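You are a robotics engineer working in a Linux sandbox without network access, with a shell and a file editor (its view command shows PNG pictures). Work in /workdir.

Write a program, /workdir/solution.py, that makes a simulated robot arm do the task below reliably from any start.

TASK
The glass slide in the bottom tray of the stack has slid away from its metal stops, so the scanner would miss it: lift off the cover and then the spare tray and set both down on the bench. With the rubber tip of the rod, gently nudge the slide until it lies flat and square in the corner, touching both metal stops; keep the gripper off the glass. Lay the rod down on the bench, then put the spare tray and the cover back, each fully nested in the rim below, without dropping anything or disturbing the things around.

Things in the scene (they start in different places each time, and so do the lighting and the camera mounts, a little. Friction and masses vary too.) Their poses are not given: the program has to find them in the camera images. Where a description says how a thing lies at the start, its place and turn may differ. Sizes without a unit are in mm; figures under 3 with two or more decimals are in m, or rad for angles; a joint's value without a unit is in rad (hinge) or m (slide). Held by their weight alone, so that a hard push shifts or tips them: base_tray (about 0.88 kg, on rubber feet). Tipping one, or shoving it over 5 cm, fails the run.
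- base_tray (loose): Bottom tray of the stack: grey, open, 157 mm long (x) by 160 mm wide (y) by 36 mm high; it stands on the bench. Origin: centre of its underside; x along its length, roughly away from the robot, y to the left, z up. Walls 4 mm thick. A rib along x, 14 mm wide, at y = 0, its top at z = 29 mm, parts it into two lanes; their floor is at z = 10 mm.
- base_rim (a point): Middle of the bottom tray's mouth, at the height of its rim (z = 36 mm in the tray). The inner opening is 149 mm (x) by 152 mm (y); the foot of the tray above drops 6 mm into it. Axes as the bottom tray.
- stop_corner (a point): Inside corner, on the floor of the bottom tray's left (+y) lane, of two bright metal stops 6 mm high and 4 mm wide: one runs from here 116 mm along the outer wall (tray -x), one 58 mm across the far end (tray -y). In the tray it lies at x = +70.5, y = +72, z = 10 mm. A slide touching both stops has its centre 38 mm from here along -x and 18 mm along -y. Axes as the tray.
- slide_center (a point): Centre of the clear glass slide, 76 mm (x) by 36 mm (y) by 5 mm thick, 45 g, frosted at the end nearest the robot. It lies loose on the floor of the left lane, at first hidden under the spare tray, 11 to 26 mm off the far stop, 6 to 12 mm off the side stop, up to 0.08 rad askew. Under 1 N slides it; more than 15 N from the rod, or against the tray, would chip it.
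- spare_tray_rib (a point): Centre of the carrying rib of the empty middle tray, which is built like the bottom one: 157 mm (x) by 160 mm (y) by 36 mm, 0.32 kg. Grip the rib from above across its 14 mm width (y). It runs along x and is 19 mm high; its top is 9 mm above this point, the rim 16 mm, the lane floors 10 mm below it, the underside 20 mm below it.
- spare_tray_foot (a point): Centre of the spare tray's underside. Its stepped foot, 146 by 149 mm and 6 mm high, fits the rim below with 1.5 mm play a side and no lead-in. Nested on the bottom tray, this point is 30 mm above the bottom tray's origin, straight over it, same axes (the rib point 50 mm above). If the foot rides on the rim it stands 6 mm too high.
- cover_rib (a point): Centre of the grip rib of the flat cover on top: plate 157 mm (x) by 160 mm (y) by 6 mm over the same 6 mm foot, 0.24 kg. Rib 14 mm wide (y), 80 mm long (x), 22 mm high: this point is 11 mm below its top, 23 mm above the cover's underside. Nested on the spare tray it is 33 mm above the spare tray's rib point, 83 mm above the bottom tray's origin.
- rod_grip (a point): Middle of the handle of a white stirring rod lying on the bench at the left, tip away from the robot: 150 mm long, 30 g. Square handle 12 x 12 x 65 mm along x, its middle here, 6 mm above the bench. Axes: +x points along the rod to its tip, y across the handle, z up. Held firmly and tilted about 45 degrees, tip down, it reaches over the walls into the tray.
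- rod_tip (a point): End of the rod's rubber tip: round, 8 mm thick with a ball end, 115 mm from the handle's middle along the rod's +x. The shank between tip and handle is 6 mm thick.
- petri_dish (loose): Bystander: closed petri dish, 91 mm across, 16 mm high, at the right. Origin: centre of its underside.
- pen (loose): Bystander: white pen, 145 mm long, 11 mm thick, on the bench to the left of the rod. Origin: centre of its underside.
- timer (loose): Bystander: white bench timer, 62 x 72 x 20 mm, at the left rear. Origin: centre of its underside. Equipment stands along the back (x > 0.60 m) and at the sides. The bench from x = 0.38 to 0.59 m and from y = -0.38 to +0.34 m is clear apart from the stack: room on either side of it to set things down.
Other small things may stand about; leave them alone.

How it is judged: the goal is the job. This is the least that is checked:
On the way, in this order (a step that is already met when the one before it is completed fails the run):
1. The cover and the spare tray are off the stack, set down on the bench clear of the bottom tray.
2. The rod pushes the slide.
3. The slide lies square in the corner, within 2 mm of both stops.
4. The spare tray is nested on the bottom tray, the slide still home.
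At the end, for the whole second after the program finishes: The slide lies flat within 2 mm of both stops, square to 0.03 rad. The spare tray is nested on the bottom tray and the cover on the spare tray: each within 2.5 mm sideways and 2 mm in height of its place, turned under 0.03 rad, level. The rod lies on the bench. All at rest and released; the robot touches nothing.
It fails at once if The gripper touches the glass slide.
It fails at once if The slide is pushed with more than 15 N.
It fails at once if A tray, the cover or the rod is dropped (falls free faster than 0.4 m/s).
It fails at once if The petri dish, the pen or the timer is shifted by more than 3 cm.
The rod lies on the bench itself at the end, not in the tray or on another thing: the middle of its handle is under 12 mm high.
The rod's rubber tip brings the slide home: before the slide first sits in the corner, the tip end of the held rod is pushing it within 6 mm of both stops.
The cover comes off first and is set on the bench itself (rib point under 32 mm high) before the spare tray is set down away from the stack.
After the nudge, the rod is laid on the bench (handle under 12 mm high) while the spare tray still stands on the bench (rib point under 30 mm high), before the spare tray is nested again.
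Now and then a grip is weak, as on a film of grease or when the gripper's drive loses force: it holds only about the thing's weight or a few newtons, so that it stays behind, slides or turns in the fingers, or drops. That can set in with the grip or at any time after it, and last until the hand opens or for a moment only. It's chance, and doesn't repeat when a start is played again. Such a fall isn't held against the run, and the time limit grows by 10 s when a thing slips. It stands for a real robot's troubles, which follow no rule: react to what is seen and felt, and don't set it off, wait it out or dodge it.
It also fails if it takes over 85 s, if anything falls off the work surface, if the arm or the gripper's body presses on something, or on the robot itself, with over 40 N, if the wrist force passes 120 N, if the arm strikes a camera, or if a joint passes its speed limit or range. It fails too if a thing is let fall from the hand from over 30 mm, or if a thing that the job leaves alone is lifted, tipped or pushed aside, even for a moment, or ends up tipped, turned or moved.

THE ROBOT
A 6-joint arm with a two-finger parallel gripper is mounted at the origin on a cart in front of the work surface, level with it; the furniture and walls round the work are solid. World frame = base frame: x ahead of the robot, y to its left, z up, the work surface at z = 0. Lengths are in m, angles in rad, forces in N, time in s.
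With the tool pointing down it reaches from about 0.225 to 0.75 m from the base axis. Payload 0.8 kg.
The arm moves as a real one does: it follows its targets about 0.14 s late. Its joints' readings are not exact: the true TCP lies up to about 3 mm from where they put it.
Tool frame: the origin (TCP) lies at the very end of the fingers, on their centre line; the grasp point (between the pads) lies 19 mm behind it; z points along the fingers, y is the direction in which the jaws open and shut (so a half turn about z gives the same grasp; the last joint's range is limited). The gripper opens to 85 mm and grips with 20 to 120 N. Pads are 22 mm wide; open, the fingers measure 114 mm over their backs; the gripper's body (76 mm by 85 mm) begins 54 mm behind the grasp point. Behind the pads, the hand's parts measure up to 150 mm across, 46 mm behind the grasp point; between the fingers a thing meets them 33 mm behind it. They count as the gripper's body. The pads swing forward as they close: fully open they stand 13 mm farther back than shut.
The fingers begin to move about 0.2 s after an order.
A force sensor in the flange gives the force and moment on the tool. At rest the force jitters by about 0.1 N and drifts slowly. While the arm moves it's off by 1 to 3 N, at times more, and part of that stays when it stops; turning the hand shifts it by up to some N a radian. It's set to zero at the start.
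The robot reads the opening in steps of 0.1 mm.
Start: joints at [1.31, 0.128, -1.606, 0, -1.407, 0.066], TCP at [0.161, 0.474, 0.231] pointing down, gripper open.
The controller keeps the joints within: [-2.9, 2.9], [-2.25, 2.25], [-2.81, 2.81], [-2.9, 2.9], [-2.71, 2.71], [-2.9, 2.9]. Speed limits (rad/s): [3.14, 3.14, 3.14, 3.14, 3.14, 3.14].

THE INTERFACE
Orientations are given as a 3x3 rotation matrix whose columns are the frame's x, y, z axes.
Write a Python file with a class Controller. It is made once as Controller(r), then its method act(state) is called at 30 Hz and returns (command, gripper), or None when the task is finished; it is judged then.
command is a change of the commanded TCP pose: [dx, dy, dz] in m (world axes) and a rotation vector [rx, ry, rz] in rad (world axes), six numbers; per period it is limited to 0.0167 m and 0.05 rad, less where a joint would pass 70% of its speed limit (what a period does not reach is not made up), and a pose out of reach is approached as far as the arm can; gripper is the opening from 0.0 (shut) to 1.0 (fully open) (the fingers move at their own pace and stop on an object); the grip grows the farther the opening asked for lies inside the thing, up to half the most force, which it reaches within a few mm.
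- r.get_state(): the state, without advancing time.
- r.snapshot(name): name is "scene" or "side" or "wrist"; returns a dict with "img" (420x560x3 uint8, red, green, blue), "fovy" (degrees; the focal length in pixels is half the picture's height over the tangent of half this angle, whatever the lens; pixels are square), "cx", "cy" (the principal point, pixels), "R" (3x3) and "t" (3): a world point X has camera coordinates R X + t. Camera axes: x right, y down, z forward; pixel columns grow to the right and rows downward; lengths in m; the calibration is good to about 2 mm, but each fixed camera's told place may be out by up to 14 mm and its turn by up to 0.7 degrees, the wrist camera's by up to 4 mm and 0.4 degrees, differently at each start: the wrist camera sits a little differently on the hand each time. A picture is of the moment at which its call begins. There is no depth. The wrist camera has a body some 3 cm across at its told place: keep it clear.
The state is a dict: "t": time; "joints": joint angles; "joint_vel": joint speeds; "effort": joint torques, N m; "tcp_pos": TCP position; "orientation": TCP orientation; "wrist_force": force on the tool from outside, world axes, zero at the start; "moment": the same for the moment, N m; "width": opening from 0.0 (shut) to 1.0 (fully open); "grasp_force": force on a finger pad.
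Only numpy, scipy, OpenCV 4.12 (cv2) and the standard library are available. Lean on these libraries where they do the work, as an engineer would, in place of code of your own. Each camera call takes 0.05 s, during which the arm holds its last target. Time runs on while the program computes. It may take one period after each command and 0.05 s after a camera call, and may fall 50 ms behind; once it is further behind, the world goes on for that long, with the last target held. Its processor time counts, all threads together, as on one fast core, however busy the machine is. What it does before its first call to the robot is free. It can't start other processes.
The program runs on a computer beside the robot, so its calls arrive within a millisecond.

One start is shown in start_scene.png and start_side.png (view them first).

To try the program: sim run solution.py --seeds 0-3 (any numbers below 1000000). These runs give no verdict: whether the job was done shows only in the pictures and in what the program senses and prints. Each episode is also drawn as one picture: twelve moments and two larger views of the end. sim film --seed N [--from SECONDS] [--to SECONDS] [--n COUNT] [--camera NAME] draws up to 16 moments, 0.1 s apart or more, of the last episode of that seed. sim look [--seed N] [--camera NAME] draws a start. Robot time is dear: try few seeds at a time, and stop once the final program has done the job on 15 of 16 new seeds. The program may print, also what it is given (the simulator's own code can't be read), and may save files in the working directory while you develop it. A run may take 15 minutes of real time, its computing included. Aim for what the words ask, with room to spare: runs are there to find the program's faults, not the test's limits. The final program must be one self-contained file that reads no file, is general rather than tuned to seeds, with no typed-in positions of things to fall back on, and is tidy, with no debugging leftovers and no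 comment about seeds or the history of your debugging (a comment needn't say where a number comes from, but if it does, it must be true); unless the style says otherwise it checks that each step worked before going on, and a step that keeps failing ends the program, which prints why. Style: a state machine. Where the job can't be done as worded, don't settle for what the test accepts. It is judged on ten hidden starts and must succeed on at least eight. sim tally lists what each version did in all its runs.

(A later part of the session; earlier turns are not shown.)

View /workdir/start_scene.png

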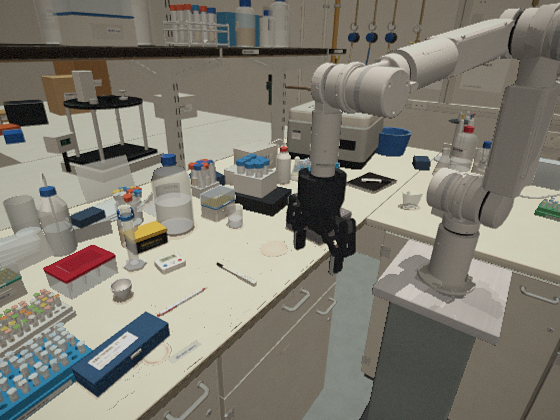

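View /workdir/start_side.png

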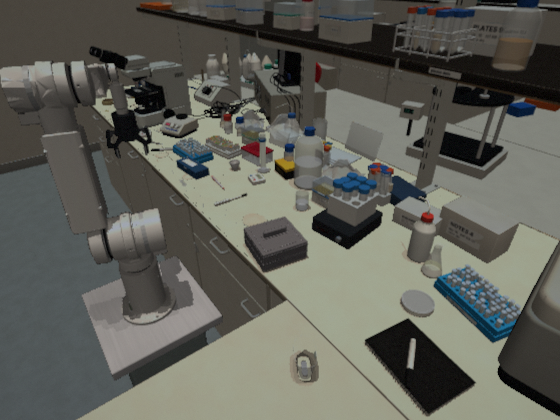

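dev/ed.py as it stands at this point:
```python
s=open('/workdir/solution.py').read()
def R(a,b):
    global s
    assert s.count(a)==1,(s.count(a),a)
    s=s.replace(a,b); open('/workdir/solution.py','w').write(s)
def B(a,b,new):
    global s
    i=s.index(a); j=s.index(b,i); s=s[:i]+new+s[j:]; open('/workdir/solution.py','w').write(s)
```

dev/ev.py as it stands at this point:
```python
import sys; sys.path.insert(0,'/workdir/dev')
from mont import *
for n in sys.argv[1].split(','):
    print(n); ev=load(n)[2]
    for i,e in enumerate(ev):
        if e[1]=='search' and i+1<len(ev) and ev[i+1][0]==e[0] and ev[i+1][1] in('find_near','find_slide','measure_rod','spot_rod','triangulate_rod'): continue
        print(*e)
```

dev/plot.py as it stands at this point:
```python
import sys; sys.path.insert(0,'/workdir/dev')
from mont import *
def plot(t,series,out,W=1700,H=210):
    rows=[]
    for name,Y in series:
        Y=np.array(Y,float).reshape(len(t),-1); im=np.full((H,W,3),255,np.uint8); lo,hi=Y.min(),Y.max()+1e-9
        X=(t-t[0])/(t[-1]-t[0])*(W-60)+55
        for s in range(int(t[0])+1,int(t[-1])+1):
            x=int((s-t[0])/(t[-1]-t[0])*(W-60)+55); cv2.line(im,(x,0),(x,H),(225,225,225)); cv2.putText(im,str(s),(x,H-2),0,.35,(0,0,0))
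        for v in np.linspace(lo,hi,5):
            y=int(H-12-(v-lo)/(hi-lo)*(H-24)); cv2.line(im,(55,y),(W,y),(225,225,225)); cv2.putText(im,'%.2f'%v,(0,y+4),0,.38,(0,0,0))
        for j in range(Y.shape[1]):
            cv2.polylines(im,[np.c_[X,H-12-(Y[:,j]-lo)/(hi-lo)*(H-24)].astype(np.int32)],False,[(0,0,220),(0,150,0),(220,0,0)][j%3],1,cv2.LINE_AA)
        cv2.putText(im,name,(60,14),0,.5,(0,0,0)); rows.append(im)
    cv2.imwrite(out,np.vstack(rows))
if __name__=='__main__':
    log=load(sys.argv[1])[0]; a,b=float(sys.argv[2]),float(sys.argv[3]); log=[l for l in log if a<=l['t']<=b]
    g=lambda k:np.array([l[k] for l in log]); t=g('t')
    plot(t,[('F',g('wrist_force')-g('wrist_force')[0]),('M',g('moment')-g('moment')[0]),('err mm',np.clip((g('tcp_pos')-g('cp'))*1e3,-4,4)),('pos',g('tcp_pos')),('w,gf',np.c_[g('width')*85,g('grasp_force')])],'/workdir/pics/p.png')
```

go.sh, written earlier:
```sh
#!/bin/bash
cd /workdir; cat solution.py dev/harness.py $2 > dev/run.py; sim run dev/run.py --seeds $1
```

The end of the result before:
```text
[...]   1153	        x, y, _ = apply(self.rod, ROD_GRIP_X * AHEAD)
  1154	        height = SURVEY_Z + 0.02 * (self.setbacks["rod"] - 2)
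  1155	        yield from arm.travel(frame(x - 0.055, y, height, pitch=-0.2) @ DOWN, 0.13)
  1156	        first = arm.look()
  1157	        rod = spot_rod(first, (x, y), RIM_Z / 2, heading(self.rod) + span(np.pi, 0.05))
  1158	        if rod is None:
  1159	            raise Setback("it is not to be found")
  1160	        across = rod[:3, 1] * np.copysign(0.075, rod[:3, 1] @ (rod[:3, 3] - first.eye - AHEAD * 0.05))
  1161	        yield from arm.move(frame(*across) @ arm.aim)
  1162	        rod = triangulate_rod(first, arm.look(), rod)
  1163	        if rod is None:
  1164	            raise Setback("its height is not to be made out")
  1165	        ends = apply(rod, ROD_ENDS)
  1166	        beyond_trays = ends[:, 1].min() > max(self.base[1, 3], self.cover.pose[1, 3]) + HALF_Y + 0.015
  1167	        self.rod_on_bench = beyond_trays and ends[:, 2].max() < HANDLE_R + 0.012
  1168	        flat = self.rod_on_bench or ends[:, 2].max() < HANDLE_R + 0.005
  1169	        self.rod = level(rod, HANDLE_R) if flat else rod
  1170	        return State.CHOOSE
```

```bash
cd /workdir && cat -n solution.py | sed -n 283,352p; echo ......; cat -n solution.py | sed -n 893,935p; cat dev/go.sh; cat dev/harness.py; sim tally
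```

```text
   283	    def score(self, model, poses, gap):
   284	        """Rate many poses by the contrast `gap` to either side of each of the model's edges."""
   285	        samples = self.samples(model, poses[len(poses) // 2], 0.016)
   286	        count = len(samples.points)
   287	        probes = np.vstack([samples.points - gap * samples.outward,
   288	                            samples.points + gap * samples.outward])
   289	        probes = np.c_[probes, np.ones(2 * count)].T.astype(np.float32)
   290	        members = np.eye(samples.edge[-1] + 1, dtype=np.float32)[samples.edge]
   291	        floor, scores = np.where(samples.sure, 0, 0.6).astype(np.float32), []
   292	        for batch in np.array_split(poses, len(poses) // 1000 + 1):
   293	            scaled = (self.matrix @ batch).astype(np.float32) @ probes
   294	            pixels = cv2.merge([scaled[:, 0] / scaled[:, 2], scaled[:, 1] / scaled[:, 2]])
   295	            values, seen = self.read(pixels), self.shows(pixels[:, :count])
   296	            strength = edge_strength(values[:, :count], values[:, count:],
   297	                                     samples.cue.T.astype(np.float32))
   298	            evidence = np.where(seen, np.clip(strength, floor, 1), np.float32(0.3))
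   299	            scores.append(np.log(0.15 + evidence @ members / members.sum(0)).mean(1))
   300	        return np.concatenate(scores)
   301	
   302	    def trace(self, model, pose, reach, masked=True):
   303	        """Find each visible model point's edge within `reach` pixels, to a part of a pixel."""
   304	        samples = self.samples(model, pose, 0.004)
   305	        pixels = self.project(apply(pose, samples.points))
   306	        along = unit(self.project(apply(pose, samples.points + 1e-4 * samples.along)) - pixels)
   307	        outward = self.project(apply(pose, samples.points + 1e-4 * samples.outward)) - pixels
   308	        normal = unit(outward - along * (outward * along).sum(1, keepdims=True))
   309	        offsets = np.arange(-reach - 1, reach + 3.6, 0.25)
   310	        lines = pixels[:, None] + offsets[:, None] * normal[:, None]
   311	        profile = sum(self.read(lines + k * along[:, None]) for k in (-1, 0, 1)) / 3
   312	        inner, outer, offsets = profile[:, :-18], profile[:, 8:-10].copy(), offsets[4:-14]
   313	        outer[..., 2] = np.minimum(outer[..., 2], profile[:, 18:, 2])       # black just beyond counts
   314	        step, strength = inner - outer, edge_strength(inner, outer, samples.cue.T[..., None])
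   315	        rank = np.tanh(strength / 1.6) * (1.6 + 0.7 * abs(step[..., 0]))
   316	        rank *= 1 - 0.4 * (offsets / reach) ** 2
   317	        rows, best = np.arange(len(pixels)), rank.argmax(1)
   318	        on_bench = (step[rows, best, 1] > 0.04) & (step[rows, best, 0] < 1.0)
   319	        by_tint = (samples.cue == WHITE).all(1) & on_bench      # there the rod's shading misleads
   320	        slope = (profile[:, 3:-15] - profile[:, 5:-13])[rows, :, np.where(by_tint, 1, 2)]
   321	        slope *= abs(offsets - offsets[best, None]) < 1.6
   322	        weight = np.maximum(slope * np.sign(slope[rows, abs(slope).argmax(1), None]), 0) + 1e-9
   323	        shift, strength = (weight @ offsets) / weight.sum(1), strength[rows, best]
   324	        twin, paired = samples.twin, samples.twin != rows
   325	        too_wide = paired & (shift + shift[twin] > 3)
   326	        strength = np.where(too_wide, 0, np.minimum(strength, strength[twin]))
   327	        found = pixels + normal * np.where(paired, (shift - shift[twin]) / 2, shift)[:, None]
   328	        seen = self.shows(pixels) | (not masked)
   329	        seen &= seen[twin] & (samples.sure | (strength > FAINT))
   330	        return samples.points[seen], found[seen], normal[seen], strength[seen]
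   331	
   332	
   333	Fit = namedtuple("Fit", "pose support")
   334	FLAT = ("x", "y", "yaw")
   335	LEVEL = FLAT + ("z",)
   336	PITCHED = LEVEL + ("pitch",)        # roll does not show from close above
   337	FREE = PITCHED + ("roll",)
   338	
   339	
   340	def fit(views, model, pose, free):
   341	    """Refine a pose; its support is the share of the visible model points that lie on an edge."""
   342	    for reach in (7, 3, 2):
   343	        traces = [view.trace(model, pose, reach) for view in views]
   344	        strength = np.concatenate([trace[3] for trace in traces])
   345	        sharp = strength > FAINT
   346	        if sharp.sum() < 12:
   347	            return Fit(pose, 0.0)
   348	
   349	        def misses(change):
   350	            trial = pose @ frame(**dict(zip(free, change)))
   351	            return np.concatenate([((view.project(apply(trial, points)) - found) * normal).sum(1)
   352	                                   for view, (points, found, normal, _) in zip(views, traces)])
......
   893	        yield from arm.move(over @ inv(self.held), low @ inv(self.held), speed=0.32, acceleration=1.5)
   894	        return State.SET_PLATE_DOWN
   895	
   896	    def set_plate_down(self):
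   897	        """Lower the plate by feel; if its foot rides on the rim, shift it away from that side."""
   898	        arm, target = self.arm, self.target
   899	        # A rim below can pass for the plate's far edge, so only sinking or tipping counts as a slip.
   900	        seen = self.see_held_plate()
   901	        if abs((seen - self.held)[2, 3]) > 0.0012 or norm(turn_between(seen, self.held)) > 0.012:
   902	            self.held = seen
   903	        nesting = self.destination is Place.STACK
   904	        clearance = FOOT + 0.003 if nesting else 0.005
   905	        for _ in range(6):
   906	            yield from arm.move(raised(target, clearance) @ inv(self.held), acceleration=1)
   907	            contact = yield from arm.feel(-UP, clearance + 0.008, 0.014, 3.0)
   908	            if contact is None:
   909	                raise Setback("nothing was felt beneath it")
   910	            if not nesting or (inv(target) @ arm.pose @ self.held)[2, 3] < FOOT / 2:
   911	                yield from self.let_go()
   912	                return State.CHECK_PLATE
   913	            self.say(f"the {self.plate.name} rides on the rim, shifting it")
   914	            force, moment = contact
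   915	            support = np.cross(UP, moment + FOOT_LEVER * np.cross(UP, force)) @ target[:3, :3]
   916	            axis = abs(support[:2]).argmax()
   917	            target = target @ frame(*np.eye(3)[axis] * np.copysign(0.0013, -support[axis]))
   918	            yield from arm.move(raised(arm.aim, 0.002))
   919	        raise Setback("its foot does not find the rim's mouth")
   920	
   921	    def put_plate_back(self):
   922	        """Return the held plate to where it was taken from, or to its spot if it had lain astray."""
   923	        arm, plate = self.arm, self.plate
   924	        support, now = plate.spot if plate.place is Place.ASTRAY else plate.pose, arm.aim @ self.held
   925	        route = [raised(support, FOOT + 0.006)]
   926	        if norm((now - support)[:2, 3]) > 0.02:
   927	            height = max(now[2, 3], plate.stack_z + FOOT + CARRY_GAP)
   928	            route = [raised(now, height - now[2, 3]), level(support, height)] + route
   929	            self.target = None if self.destination is Place.STACK else self.target
   930	        yield from arm.move(*[pose @ inv(self.held) for pose in route], speed=0.25, acceleration=1.2)
   931	        if (yield from arm.feel(-UP, FOOT + 0.02, 0.018, 3.0)) is None:
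   932	            raise Setback("nothing was felt beneath it")
   933	        yield from self.let_go()
   934	        return State.CHECK_PLATE
   935	
#!/bin/bash
cd /workdir; cat solution.py dev/harness.py $2 > dev/run.py; sim run dev/run.py --seeds $1

# ---- development harness (not part of the solution) ----
import pickle as _pk, os as _os
_Ctl=Controller
def _P(T): return np.round(np.r_[T[:3,3]*1e3,np.degrees(Rotation.from_matrix(T[:3,:3]).as_euler('xyz'))],1).tolist()
class _Robot:
    def __init__(s,r): s.r=r; s.shots=[]; s.c=None
    def get_state(s): return s.r.get_state()
    def snapshot(s,n):
        st=s.r.get_state(); d=s.r.snapshot(n)
        s.shots.append(dict(d,st=st,cam=n,tag='%s@%.1f'%(s.c.state.name,st['t']),shift=s.c.arm.eye_shift.copy(),held=s.c.held,base=s.c.base,rod=s.c.rod,plate=s.c.plate and s.c.plate.pose)); return d
_log=[]
for _n in ('find_near','find_slide','measure_rod','spot_rod','collar_offset','finger_offset','triangulate_rod','search'):
    def _w(f,n):
        def g(*a,**k):
            r=f(*a,**k); _log.append((n,_P(r) if isinstance(r,np.ndarray) else r)); return r
        return g
    globals()[_n]=_w(globals()[_n],_n)
class Controller(_Ctl):
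    def __init__(s,r):
        s.rb=_Robot(r); s.rb.c=s; s.log=[]; s.ev=[]; s.last=None; s.name='r%d'%int.from_bytes(_os.urandom(2),'big'); print('LOG',s.name); s.weak=False; s.saved=0
        super().__init__(s.rb)
    def save(s): _pk.dump((s.log,s.rb.shots,s.ev),open(f'/workdir/data/{s.name}.pkl','wb'))
    def act(s,st):
        out=super().act(st)
        s.log.append(dict(st,cp=s.arm.aim[:3,3].copy(),state=s.state.name))
        for e in _log: s.ev.append((round(st['t'],2),)+e)
        _log.clear()
        if s.state is not s.last: s.ev.append((round(st['t'],2),'STATE',s.state.name)); s.last=s.state
        w=s.arm.holding and st['grasp_force']<45
        if w!=s.weak: s.weak=w; print('  [dev] grip',round(st['grasp_force']),'t',round(st['t'],2),s.state.name)
        if out is None:
            print('  [dev] slide gaps',None if s.slide is None else np.round(slide_gaps(s.slide)*1e3,2),'pushes',s.pushes); s.save()
        return out
version 1, dev/probe0.py: 1 runs, on seeds 0; peak wrist force 0 N, highest fall 0 mm, largest shift of a thing to be left alone 0 mm
version 2, dev/probe1.py: 3 runs, on seeds 0-2; peak wrist force 1 N, highest fall 0 mm, largest shift of a thing to be left alone 0 mm
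version 3, dev/probe2.py: 2 runs, on seeds 1-2; peak wrist force 40 N, highest fall 0 mm, largest shift of a thing to be left alone 0 mm
version 4, dev/run.py: 2 runs, on seeds 0-1; peak wrist force 15 N, highest fall 0 mm, largest shift of a thing to be left alone 0 mm
version 5, dev/run.py: 3 runs, on seeds 2-4; peak wrist force 18 N, highest fall 15 mm, largest shift of a thing to be left alone 0 mm
version 6, dev/run.py: 4 runs, on seeds 4-7; peak wrist force 61 N, highest fall 648 mm, largest shift of a thing to be left alone 0 mm
version 7, dev/run.py: 4 runs, on seeds 4-7; peak wrist force 25 N, highest fall 12 mm, largest shift of a thing to be left alone 0 mm
version 8, dev/run.py: 6 runs, on seeds 8-13; peak wrist force 31 N, highest fall 6 mm, largest shift of a thing to be left alone 0 mm
The program as it stands hasn't run.
```

```bash
cd /workdir && cat dev/off.py; cat dev/t6.py; ls -t data | head -12; cat dev/stage.py
```

```text
import sys,time; sys.path.insert(0,'/workdir/dev'); sys.path.insert(0,'/workdir')
from mont import *; from solution import *
import solution as S_
np.set_printoptions(precision=2,suppress=True,linewidth=200)
def V(d,shift=np.zeros(3)): return View(d,np.array(d['st']['orientation'])@d.get('shift',shift),d['st']['width']*.085)
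def TP(d):
    T=np.eye(4); T[:3,:3]=d['st']['orientation']; T[:3,3]=d['st']['tcp_pos']; return T
def P(T): return None if T is None else np.r_[T[:3,3]*1e3,np.degrees(Rotation.from_matrix(T[:3,:3]).as_euler('xyz'))]
def draw(d,v,model,pose,im=None):
    im=cv2.resize(d['img'],None,fx=2,fy=2,interpolation=cv2.INTER_CUBIC) if im is None else im
    if pose is None: return im
    p,f,n,sh=v.trace(model,pose,2); q=v.project(apply(pose,p)); r=((q-f)*n).sum(1)
    for a,b,c in zip(q,r,sh): cv2.circle(im,tuple(((a*2+.5)*16).astype(int)),24,(0,255,0) if c and abs(b)<1.2 else (255,0,0),-1,cv2.LINE_AA,4)
    return im
def edge_res(v,model,pose):
    s=v.samples(model,pose,.004); seen=v.shows(v.project(apply(pose,s.points))); e=s.edge[seen]
    p,f,n,sh=v.trace(model,pose,3); r=((f-v.project(apply(pose,p)))*n).sum(1)
    return np.array([np.median(r[(e==i)&sh]) if ((e==i)&sh).any() else np.nan for i in range(s.edge.max()+1)])
# replay of all plate measurements with perturbed guesses
from off import *
rng=np.random.default_rng(0); bad=0;N=0;T=[]
for n in sys.argv[1].split(','):
    ev=load(n)[2]
    for d in load(n)[1]:
        tg=d['tag'].split('@')[0]
        if tg not in('GRIP_PLATE','CHECK_PLATE','CARRY_PLATE','SET_PLATE_DOWN'): continue
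        v=V(d); g=TP(d)@d['held'] if d['held'] is not None else d['plate']
        m=cover_model if is_closed_plate(v,g) else tray_model
        ref=find_near(v,m,g,PITCHED); sup=fit([v],m,ref,PITCHED).support; errs=[]
        for k in range(6):
            t=time.process_time(); r=find_near(v,m,ref@frame(*rng.uniform(-1,1,3)*[.009,.009,.007],yaw=rng.uniform(-.04,.04)),PITCHED); T.append(time.process_time()-t)
            e=99 if r is None else abs(P(inv(ref)@r)).max(); errs.append(e); N+=1; bad+=e>.5
        if max(errs)>.5 or sup<.93 or abs(P(inv(g)@ref)).max()>2: print(n,d['tag'],m.__name__,round(sup,2),P(inv(g)@ref),np.array(errs))
print(bad,N,np.mean(T),max(T))
r34229.pkl
r24006.pkl
r10310.pkl
r16962.pkl
r39021.pkl
r19455.pkl
r54771.pkl
r55267.pkl
r11080.pkl
r42110.pkl
r57604.pkl
r65180.pkl
import json as _js
_Ctl2=Controller
class Controller(_Ctl2):
    def __init__(s,r):
        super().__init__(r); sc=_js.load(open('/workdir/dev/scen.json')); s.sc=[]; s.until=-1; s.t0=0; s.prev=None
        for i,x in enumerate(sc):
            try: _os.close(_os.open(f'/workdir/dev/scen.{i}.lock',_os.O_CREAT|_os.O_EXCL)); s.sc=x; break
            except FileExistsError: pass
        print('SCENARIO',s.sc)
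    def measure_seat(s):
        n=yield from super().measure_seat()
        for c in list(s.sc):
            if c[0]=='offset' and c[1]==s.plate.name: s.target=frame(c[2]*1e-3,c[3]*1e-3)@s.target; s.sc.remove(c)
        return n
    def act(s,st):
        out=super().act(st); t=st['t']
        if s.state is not s.prev: s.prev=s.state; s.t0=t
        if t>s.saved+8 : s.saved=t; s.save() if t>75 else None
        if out is None: return None
        for c in list(s.sc):
            if not s.arm.holding: break
            hit=False
            if c[0]=='plate' and s.plate and s.plate.name==c[1] and s.destination.name==c[2] and s.state is State.CARRY_PLATE:
                d=abs(s.arm.aim[1,3]-s.base[1,3])*1e3; hit=d>c[3] if c[2]=='BENCH' else d<c[3]
            if c[0]=='state' and s.state.name==c[1] and t-s.t0>c[3]:
                hit=(s.plate.name+' '+s.destination.name if s.plate else s.push.name)==c[2]
            if hit: s.sc.remove(c); s.until=t+0.35; print('  [dev] staged drop',c,round(t,2))
        return (out[0],max(out[1],0.2)) if t<s.until else out
```

```bash
cd /workdir/dev && cat > t13.py <<'E'
from off import *
import glob,os
runs=[os.path.basename(f)[:-4] for f in sorted(glob.glob('/workdir/data/r*.pkl'),key=os.path.getmtime)[-14:]]
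for n in runs:
    lo=[]
    for d in load(n)[1]:
        tg=d['tag'].split('@')[0]
        if tg not in('GRIP_PLATE','CHECK_PLATE','CARRY_PLATE','SET_PLATE_DOWN','INSPECT_SLIDE','MEASURE_SEAT'): continue
        v=V(d)
        if tg in('INSPECT_SLIDE',):
            v.hide_rod(TP(d)@d['held']); g=d['base']; m=tray_model; fr=LEVEL
        elif tg=='MEASURE_SEAT':
            g=d['base'] if TP(d)[2,3]<0.1 else raised(d['base'],.03); m=tray_model; fr=PITCHED
        else:
            g=TP(d)@d['held'] if d['held'] is not None else d['plate']; fr=PITCHED
            m=cover_model if is_closed_plate(v,g) else tray_model
        ref=find_near(v,m,g,fr)
        sup=0 if ref is None else fit([v],m,ref,fr).support
        if sup<0.86: lo.append((d['tag'],m.__name__[:4],round(sup,2)))
    print(n,lo)
E
python3 t13.py
```

```text
r39991 []
r36360 [('INSPECT_SLIDE@35.3', 'tray', np.float64(0.85)), ('GRIP_PLATE@49.5', 'cove', np.float64(0.82)), ('GRIP_PLATE@55.3', 'tray', np.float64(0.57)), ('CHECK_PLATE@59.5', 'tray', np.float64(0.81))]
r65180 []
r57604 [('CARRY_PLATE@11.2', 'cove', np.float64(0.86))]
r42110 []
r11080 [('CHECK_PLATE@72.3', 'cove', np.float64(0.84))]
r55267 []
r54771 []
r19455 []
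r39021 [('CHECK_PLATE@8.6', 'cove', np.float64(0.6)), ('GRIP_PLATE@9.3', 'cove', np.float64(0.62)), ('CARRY_PLATE@18.2', 'tray', np.float64(0.84)), ('SET_PLATE_DOWN@51.6', 'tray', np.float64(0.85)), ('SET_PLATE_DOWN@59.0', 'cove', np.float64(0.82))]
r16962 []
r10310 [('CARRY_PLATE@12.5', 'tray', np.float64(0.83)), ('SET_PLATE_DOWN@54.7', 'tray', np.float64(0.83))]
r24006 []
r34229 []
```

```bash
cd /workdir/dev && cat > p20.py <<'E'
from ed import *
R('''def search(views, model, poses, free, gap, tries, guess=None, rough=None, accept=None):
    """The best supported fit that starts from the guess or the best rated `poses`, or None."""''',
'''def search(views, model, poses, free, gap, tries, guess=None, rough=None, accept=None, least=0.52):
    """The best supported fit that starts from the guess or the best rated `poses`, or None."""''')
R("best = Fit(None, 0.52)","best = Fit(None, least)")
R('''    return search([view], model, guess @ nearby, free, gap=0.002, tries=4, guess=guess)''',
'''    return search([view], model, guess @ nearby, free, gap=0.002, tries=4, guess=guess,
                  least=CLOSE_SUPPORT)''')
R('''                      gap=0.002, tries=5, guess=guess)''','''                      gap=0.002, tries=5, guess=guess, least=CLOSE_SUPPORT)''')
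R('''FREE = PITCHED + ("roll",)
''','''FREE = PITCHED + ("roll",)
CLOSE_SUPPORT = 0.66                # the least for a tray or the cover seen from close above
''')
R('''    room = {+1: CLEAR_Y[1] - HALF_Y - 0.005 - y - touching,
''','''    room = {+1: CLEAR_Y[1] - HALF_Y - 0.013 - y - touching,     # the fingers need room by the rod
''')
E
python3 p20.py; cd ..; awk 'length>104' solution.py; dev/go.sh 8,9
```

```text
            self.say(f"the {plate.name} is nested, {np.hypot(x, y):.1f} mm aside, {z:+.1f} mm in height")
seed 8: ran (60.36 s, 0.51 s of it while the program computed)
  peaks (forces smoothed over 0.04 s; joint_speed as a share of its limit): {'wrist_N': 17.16, 'joint_speed': 0.56}
  printed:
    LOG r55688
    42.5 s: the slide lies -0.3 mm off the far stop, 0.3 mm off the side stop
    50.3 s: the spare tray is nested, 0.4 mm aside, -0.0 mm in height
      [dev] grip 25 t 57.91 SET_PLATE_DOWN
      [dev] grip 18 t 58.01 SET_PLATE_DOWN
    59.0 s: the cover is nested, 0.2 mm aside, -0.6 mm in height
    59.0 s: done
      [dev] slide gaps [-0.26  0.28] pushes 2
seed 9: ran (57.01 s, 0.33 s of it while the program computed)
  peaks (forces smoothed over 0.04 s; joint_speed as a share of its limit): {'wrist_N': 14.17, 'joint_speed': 0.59}
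  printed:
    LOG r14524
    40.6 s: the slide lies -0.5 mm off the far stop, 0.0 mm off the side stop
    48.3 s: the spare tray is nested, 0.3 mm aside, -0.0 mm in height
    55.7 s: the cover is nested, 0.2 mm aside, -0.6 mm in height
    55.7 s: done
      [dev] slide gaps [-0.5   0.02] pushes 2
seed 8 drawn, picture: /workdir/pics/film_27_8.png
seed 9 drawn, picture: /workdir/pics/film_27_9.png
2 run
```

View /workdir/pics/film_27_8.png

```bash
cd /workdir && python3 dev/ev.py r55688 | tail -60; python3 dev/plot.py r55688 55 59
```

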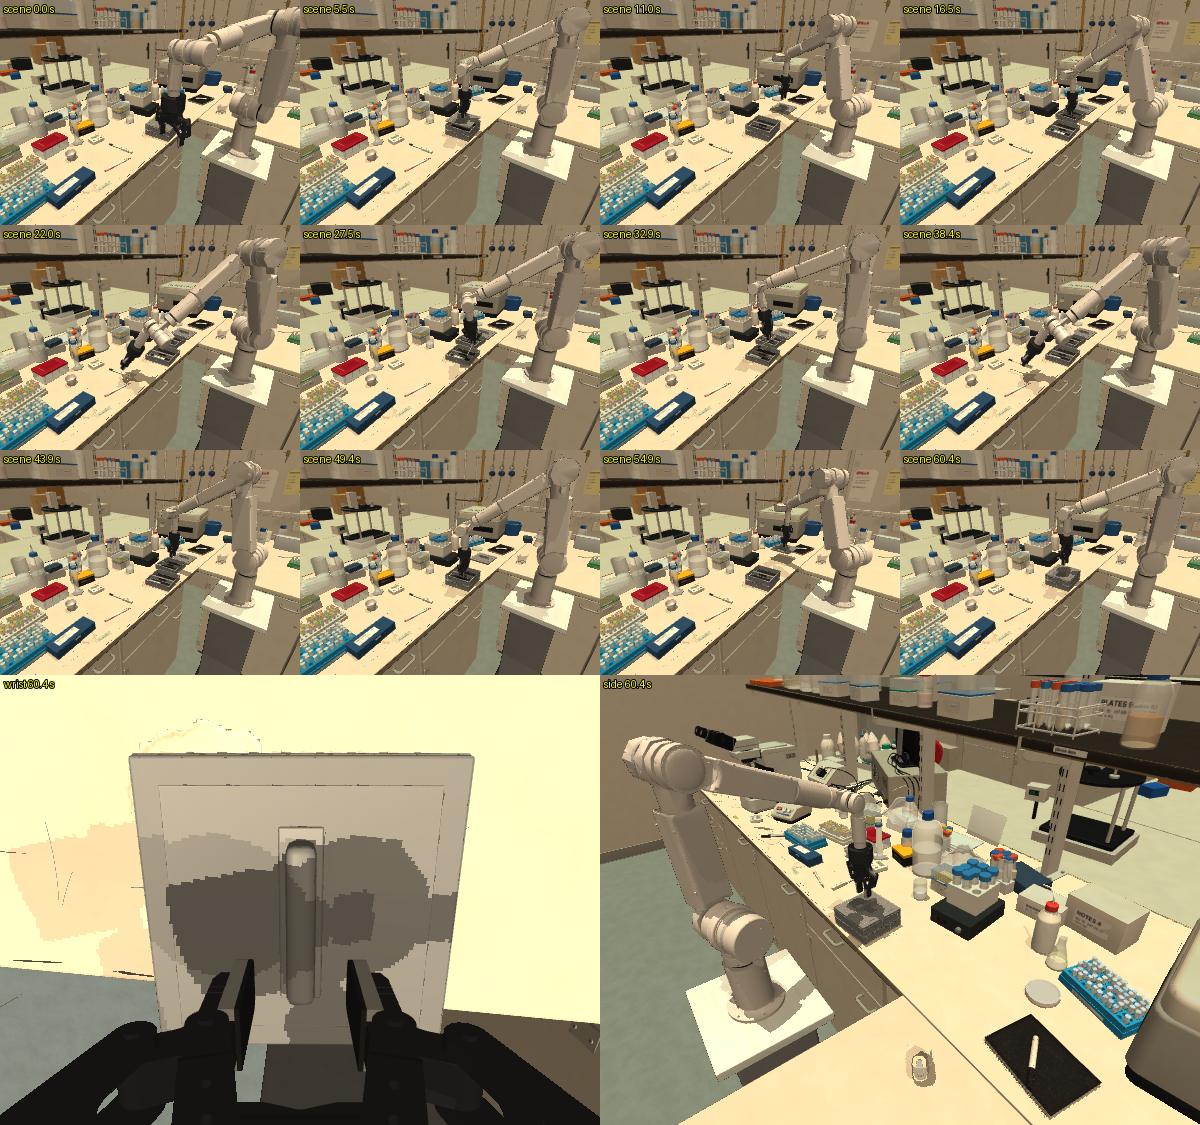

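```text
3.59 STATE GRIP_PLATE
4.96 STATE CARRY_PLATE
5.59 search [419.6, 102.7, 81.9, 0.0, -0.2, 5.7]
8.18 search [485.6, -294.8, 18.3, -0.0, 0.0, -0.1]
8.18 STATE SET_PLATE_DOWN
9.62 STATE CHECK_PLATE
10.29 find_near [485.1, -295.7, 0.0, -0.0, -0.0, -0.0]
10.29 STATE GRIP_PLATE
12.24 find_near [420.3, 102.5, 30.6, -0.0, -0.1, 5.7]
13.76 STATE CARRY_PLATE
14.39 search [420.0, 102.7, 51.6, -0.0, -0.2, 5.7]
15.97 search [484.9, -99.6, 18.2, 0.0, 0.1, -0.1]
15.97 STATE SET_PLATE_DOWN
17.46 STATE CHECK_PLATE
18.19 find_near [485.3, -100.6, 0.4, -0.0, -0.0, -0.1]
18.19 STATE FIND_ROD
20.54 spot_rod [463.2, 380.9, 6.0, 0.0, 0.0, 7.4]
20.54 STATE GRIP_ROD
21.81 measure_rod [464.2, 381.8, 6.0, 0.0, 0.0, 7.7]
23.69 measure_rod [464.2, 381.3, 6.0, 0.0, 0.0, 7.4]
23.69 collar_offset 0.07058602611587383
24.48 collar_offset 0.05105143764440733
24.48 STATE INSPECT_SLIDE
26.76 collar_offset 0.24773201520903385
26.76 find_near [422.0, 101.0, 2.0, 0.0, 0.0, 5.8]
26.76 find_slide [9.4, 43.5, 10.0, 0.0, 0.0, -0.7]
26.76 STATE PUSH_SLIDE
30.48 STATE INSPECT_SLIDE
32.71 collar_offset 0.24089050241961982
32.71 find_near [419.9, 102.0, 1.4, 0.0, 0.0, 5.8]
32.71 find_slide [32.8, 42.8, 10.0, 0.0, 0.0, 0.1]
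32.71 STATE PUSH_SLIDE
35.89 STATE INSPECT_SLIDE
36.69 collar_offset 0.30797093226768935
36.69 find_near [419.9, 102.0, 1.4, 0.0, 0.0, 5.8]
36.69 find_slide [32.9, 53.8, 10.0, 0.0, 0.0, 0.1]
36.69 STATE LAY_ROD
40.01 STATE CHECK_ROD
40.77 measure_rod [463.9, 380.2, 6.0, 0.0, 0.0, 7.9]
40.77 STATE MEASURE_SEAT
42.46 find_near [420.4, 102.6, 0.7, -0.0, -0.1, 5.8]
42.46 find_slide [32.8, 53.8, 10.0, 0.0, 0.0, 0.1]
42.46 STATE GRIP_PLATE
43.88 find_near [485.3, -100.6, 0.4, -0.0, -0.1, -0.1]
45.39 STATE CARRY_PLATE
46.23 search [485.4, -101.0, 51.4, -0.0, -0.1, -0.2]
47.81 search [420.3, 102.5, 49.1, 0.0, -0.2, 5.8]
47.81 STATE SET_PLATE_DOWN
49.52 STATE CHECK_PLATE
50.29 find_near [420.4, 102.2, 30.6, -0.0, -0.0, 5.8]
50.29 find_near [420.3, 102.2, 30.6, -0.0, -0.1, 5.8]
50.29 STATE GRIP_PLATE
52.36 find_near [485.1, -295.7, 0.0, -0.0, -0.1, -0.0]
53.67 STATE CARRY_PLATE
54.64 search [485.4, -296.5, 81.9, -0.0, -0.1, -0.2]
56.92 search [420.0, 102.0, 79.3, 0.0, -0.2, 5.7]
56.92 STATE SET_PLATE_DOWN
58.34 STATE CHECK_PLATE
59.01 find_near [420.5, 102.1, 60.0, 0.0, -0.2, 5.8]
59.01 STATE DONE
```

View /workdir/pics/p.png

```bash
cd /workdir/dev && python3 -c "
from off import *
L=load('r55688')[0]
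for s in L:
    if 57.3<s['t']<58.5: print(round(s['t'],2),np.array(s['tcp_pos'])*1e3,np.array(s['wrist_force']),round(s['grasp_force']),round(s['width']*85,1))
F=np.array([norm(s['wrist_force']) for s in L]); i=np.argsort(-F)[:8]; print([(round(L[k]['t'],2),L[k]['state'],round(F[k],1)) for k in i])
"
```

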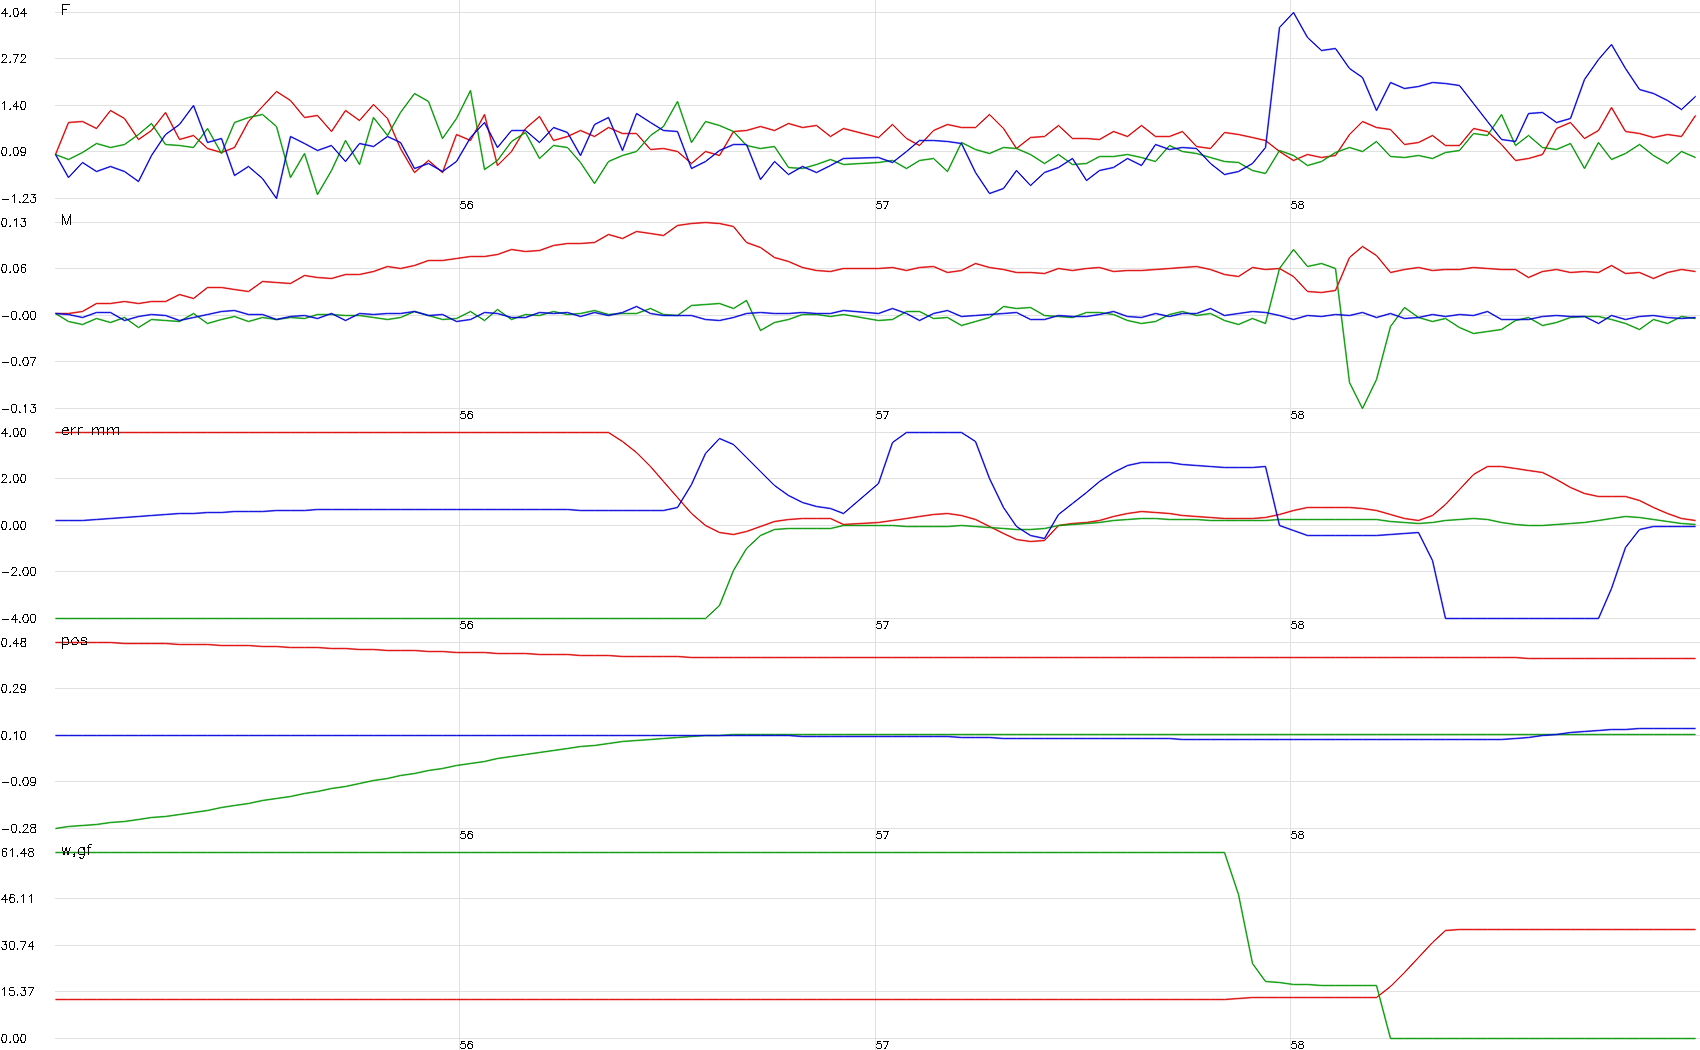

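```text
57.31 [419.56 102.3   86.6 ] [-2.82  7.83 -2.85] 61 12.6
57.34 [419.32 102.26  85.8 ] [-3.36  7.79 -2.35] 61 12.6
57.38 [419.24 102.25  85.4 ] [-3.06  7.63 -2.76] 61 12.6
57.41 [419.29 102.29  85.28] [-3.02  7.37 -2.39] 61 12.6
57.44 [419.4  102.35  85.29] [-2.72  7.63 -2.27] 61 12.6
57.48 [419.47 102.39  85.29] [-3.08  7.35 -1.99] 61 12.6
57.51 [419.52 102.42  85.29] [-3.08  7.36 -2.62] 61 12.6
57.54 [419.6  102.47  85.29] [-3.12  7.57 -2.35] 61 12.6
57.58 [419.75 102.53  85.22] [-2.89  7.56 -2.25] 61 12.6
57.61 [419.89 102.59  85.02] [-3.03  7.61 -2.02] 61 12.6
57.64 [419.96 102.62  84.69] [-2.73  7.54 -2.19] 61 12.6
57.67 [419.95 102.62  84.25] [-3.04  7.42 -1.6 ] 61 12.6
57.71 [419.89 102.61  83.76] [-3.04  7.88 -1.74] 61 12.6
57.74 [419.81 102.59  83.23] [-2.88  7.71 -1.68] 61 12.6
57.77 [419.75 102.57  82.71] [-3.32  7.66 -1.73] 61 12.6
57.81 [419.72 102.56  82.2 ] [-3.36  7.53 -2.14] 61 12.6
57.84 [419.7  102.55  81.71] [-2.92  7.42 -2.46] 61 12.6
57.88 [419.69 102.54  81.22] [-2.98  7.41 -2.36] 47 12.9
57.91 [419.69 102.55  80.76] [-3.07  7.16 -2.15] 25 13.3
57.94 [419.74 102.56  80.33] [-3.15  7.1  -1.69] 19 13.4
57.98 [419.85 102.57  80.02] [-3.46  7.72  1.71] 18 13.4
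58.01 [420.02 102.59  79.79] [-3.71  7.59  2.14] 18 13.4
58.04 [420.15 102.61  79.57] [-3.54  7.32  1.41] 18 13.4
58.08 [420.16 102.61  79.55] [-3.64  7.43  1.06] 17 13.4
58.11 [420.16 102.61  79.55] [-3.55  7.69  1.11] 17 13.4
58.14 [420.15 102.6   79.56] [-2.96  7.82  0.55] 17 13.4
58.17 [420.13 102.6   79.56] [-2.61  7.72  0.3 ] 17 13.4
58.21 [420.03 102.57  79.57] [-2.77  7.99 -0.63] 17 13.4
58.24 [419.83 102.5   79.6 ] [-2.82  7.57  0.13] 0 17.0
58.27 [419.67 102.45  79.66] [-3.25  7.54 -0.02] 0 21.8
58.31 [419.62 102.43  79.72] [-3.21  7.61  0.03] 0 26.7
58.34 [419.64 102.44  79.79] [-3.01  7.52  0.14] 0 31.7
58.38 [419.67 102.45  79.85] [-3.29  7.68  0.11] 0 35.5
58.41 [419.65 102.44  79.93] [-3.28  7.74  0.06] 0 36.0
58.44 [419.45 102.38  80.24] [-2.8   8.23 -0.46] 0 36.0
58.48 [418.89 102.2   81.13] [-2.89  8.15 -0.97] 0 36.0
[(23.12, 'GRIP_ROD', np.float64(19.4)), (23.09, 'GRIP_ROD', np.float64(17.6)), (17.09, 'SET_PLATE_DOWN', np.float64(17.5)), (23.16, 'GRIP_ROD', np.float64(17.4)), (17.12, 'SET_PLATE_DOWN', np.float64(17.2)), (17.16, 'SET_PLATE_DOWN', np.float64(16.7)), (49.16, 'SET_PLATE_DOWN', np.float64(16.5)), (45.29, 'GRIP_PLATE', np.float64(16.4))]
```

```bash
cd /workdir && python3 - <<'E'
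import sys; sys.path.insert(0,'dev')
s=open('solution.py').read()
old='''            self.say(f"the {plate.name} is nested, {np.hypot(x, y):.1f} mm aside, {z:+.1f} mm in height")
'''
new='''            self.say(f"the {plate.name} is nested, {np.hypot(x, y):.1f} mm aside, {z:+.1f} mm high")
'''
assert old in s; open('solution.py','w').write(s.replace(old,new))
s=open('dev/stage.py').read()
s=s.replace('''    def act(s,st):
''','''    def carry_plate(s):
        for c in list(s.sc):
            if c[0]=='fake' and c[1]==s.plate.name and c[2]==s.destination.name:
                s.sc.remove(c); g=super().carry_plate(); t0=s.arm.time
                for cmd in g:
                    yield cmd
                    if s.arm.time-t0>c[3]:
                        yield from s.arm.settle(); raise Setback('[dev] staged setback')
        return (yield from super().carry_plate())
    def act(s,st):
''')
open('dev/stage.py','w').write(s)
E
echo '[[["fake","cover","BENCH",0.6],["offset","cover",2.2,-2.2]],[["fake","spare tray","STACK",1.7],["offset","spare tray",-2.2,2.2]]]' > dev/scen.json; rm -f dev/*.lock; dev/go.sh 10,12 dev/stage.py
```

```text
seed 10: ran (68.54 s, 0.16 s of it while the program computed)
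  peaks (forces smoothed over 0.04 s; joint_speed as a share of its limit): {'wrist_N': 13.2, 'joint_speed': 0.57}
  printed:
    LOG r17380
    SCENARIO [['fake', 'spare tray', 'STACK', 1.7], ['offset', 'spare tray', -2.2, 2.2]]
    42.3 s: the slide lies 0.1 mm off the far stop, 0.5 mm off the side stop
    47.2 s: CARRY_PLATE, spare tray: [dev] staged setback
    50.9 s: CHECK_PLATE, spare tray: it is not yet where it belongs
    52.2 s: the slide lies 0.1 mm off the far stop, 0.6 mm off the side stop
    59.6 s: the spare tray is nested, 0.3 mm aside, +0.1 mm high
    67.1 s: the cover is nested, 0.5 mm aside, -0.6 mm high
    67.1 s: done
      [dev] slide gaps [0.07 0.56] pushes 2
seed 12: ran (66.96 s, 0.31 s of it while the program computed)
  peaks (forces smoothed over 0.04 s; joint_speed as a share of its limit): {'wrist_N': 15.66, 'joint_speed': 0.65}
  printed:
    LOG r50894
    SCENARIO [['fake', 'cover', 'BENCH', 0.6], ['offset', 'cover', 2.2, -2.2]]
    5.6 s: CARRY_PLATE, cover: [dev] staged setback
    8.0 s: CHECK_PLATE, cover: it is not yet where it belongs
    46.5 s: the slide lies -0.3 mm off the far stop, 0.3 mm off the side stop
    54.1 s: the spare tray is nested, 0.3 mm aside, -0.0 mm high
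    60.2 s: the cover rides on the rim, shifting it
    61.6 s: the cover rides on the rim, shifting it
    62.9 s: the cover rides on the rim, shifting it
    65.6 s: the cover is nested, 2.1 mm aside, -0.5 mm high
    65.6 s: done
      [dev] slide gaps [-0.27  0.26] pushes 2
seed 10 drawn, picture: /workdir/pics/film_29_10.png
seed 12 drawn, picture: /workdir/pics/film_29_12.png
2 run
```

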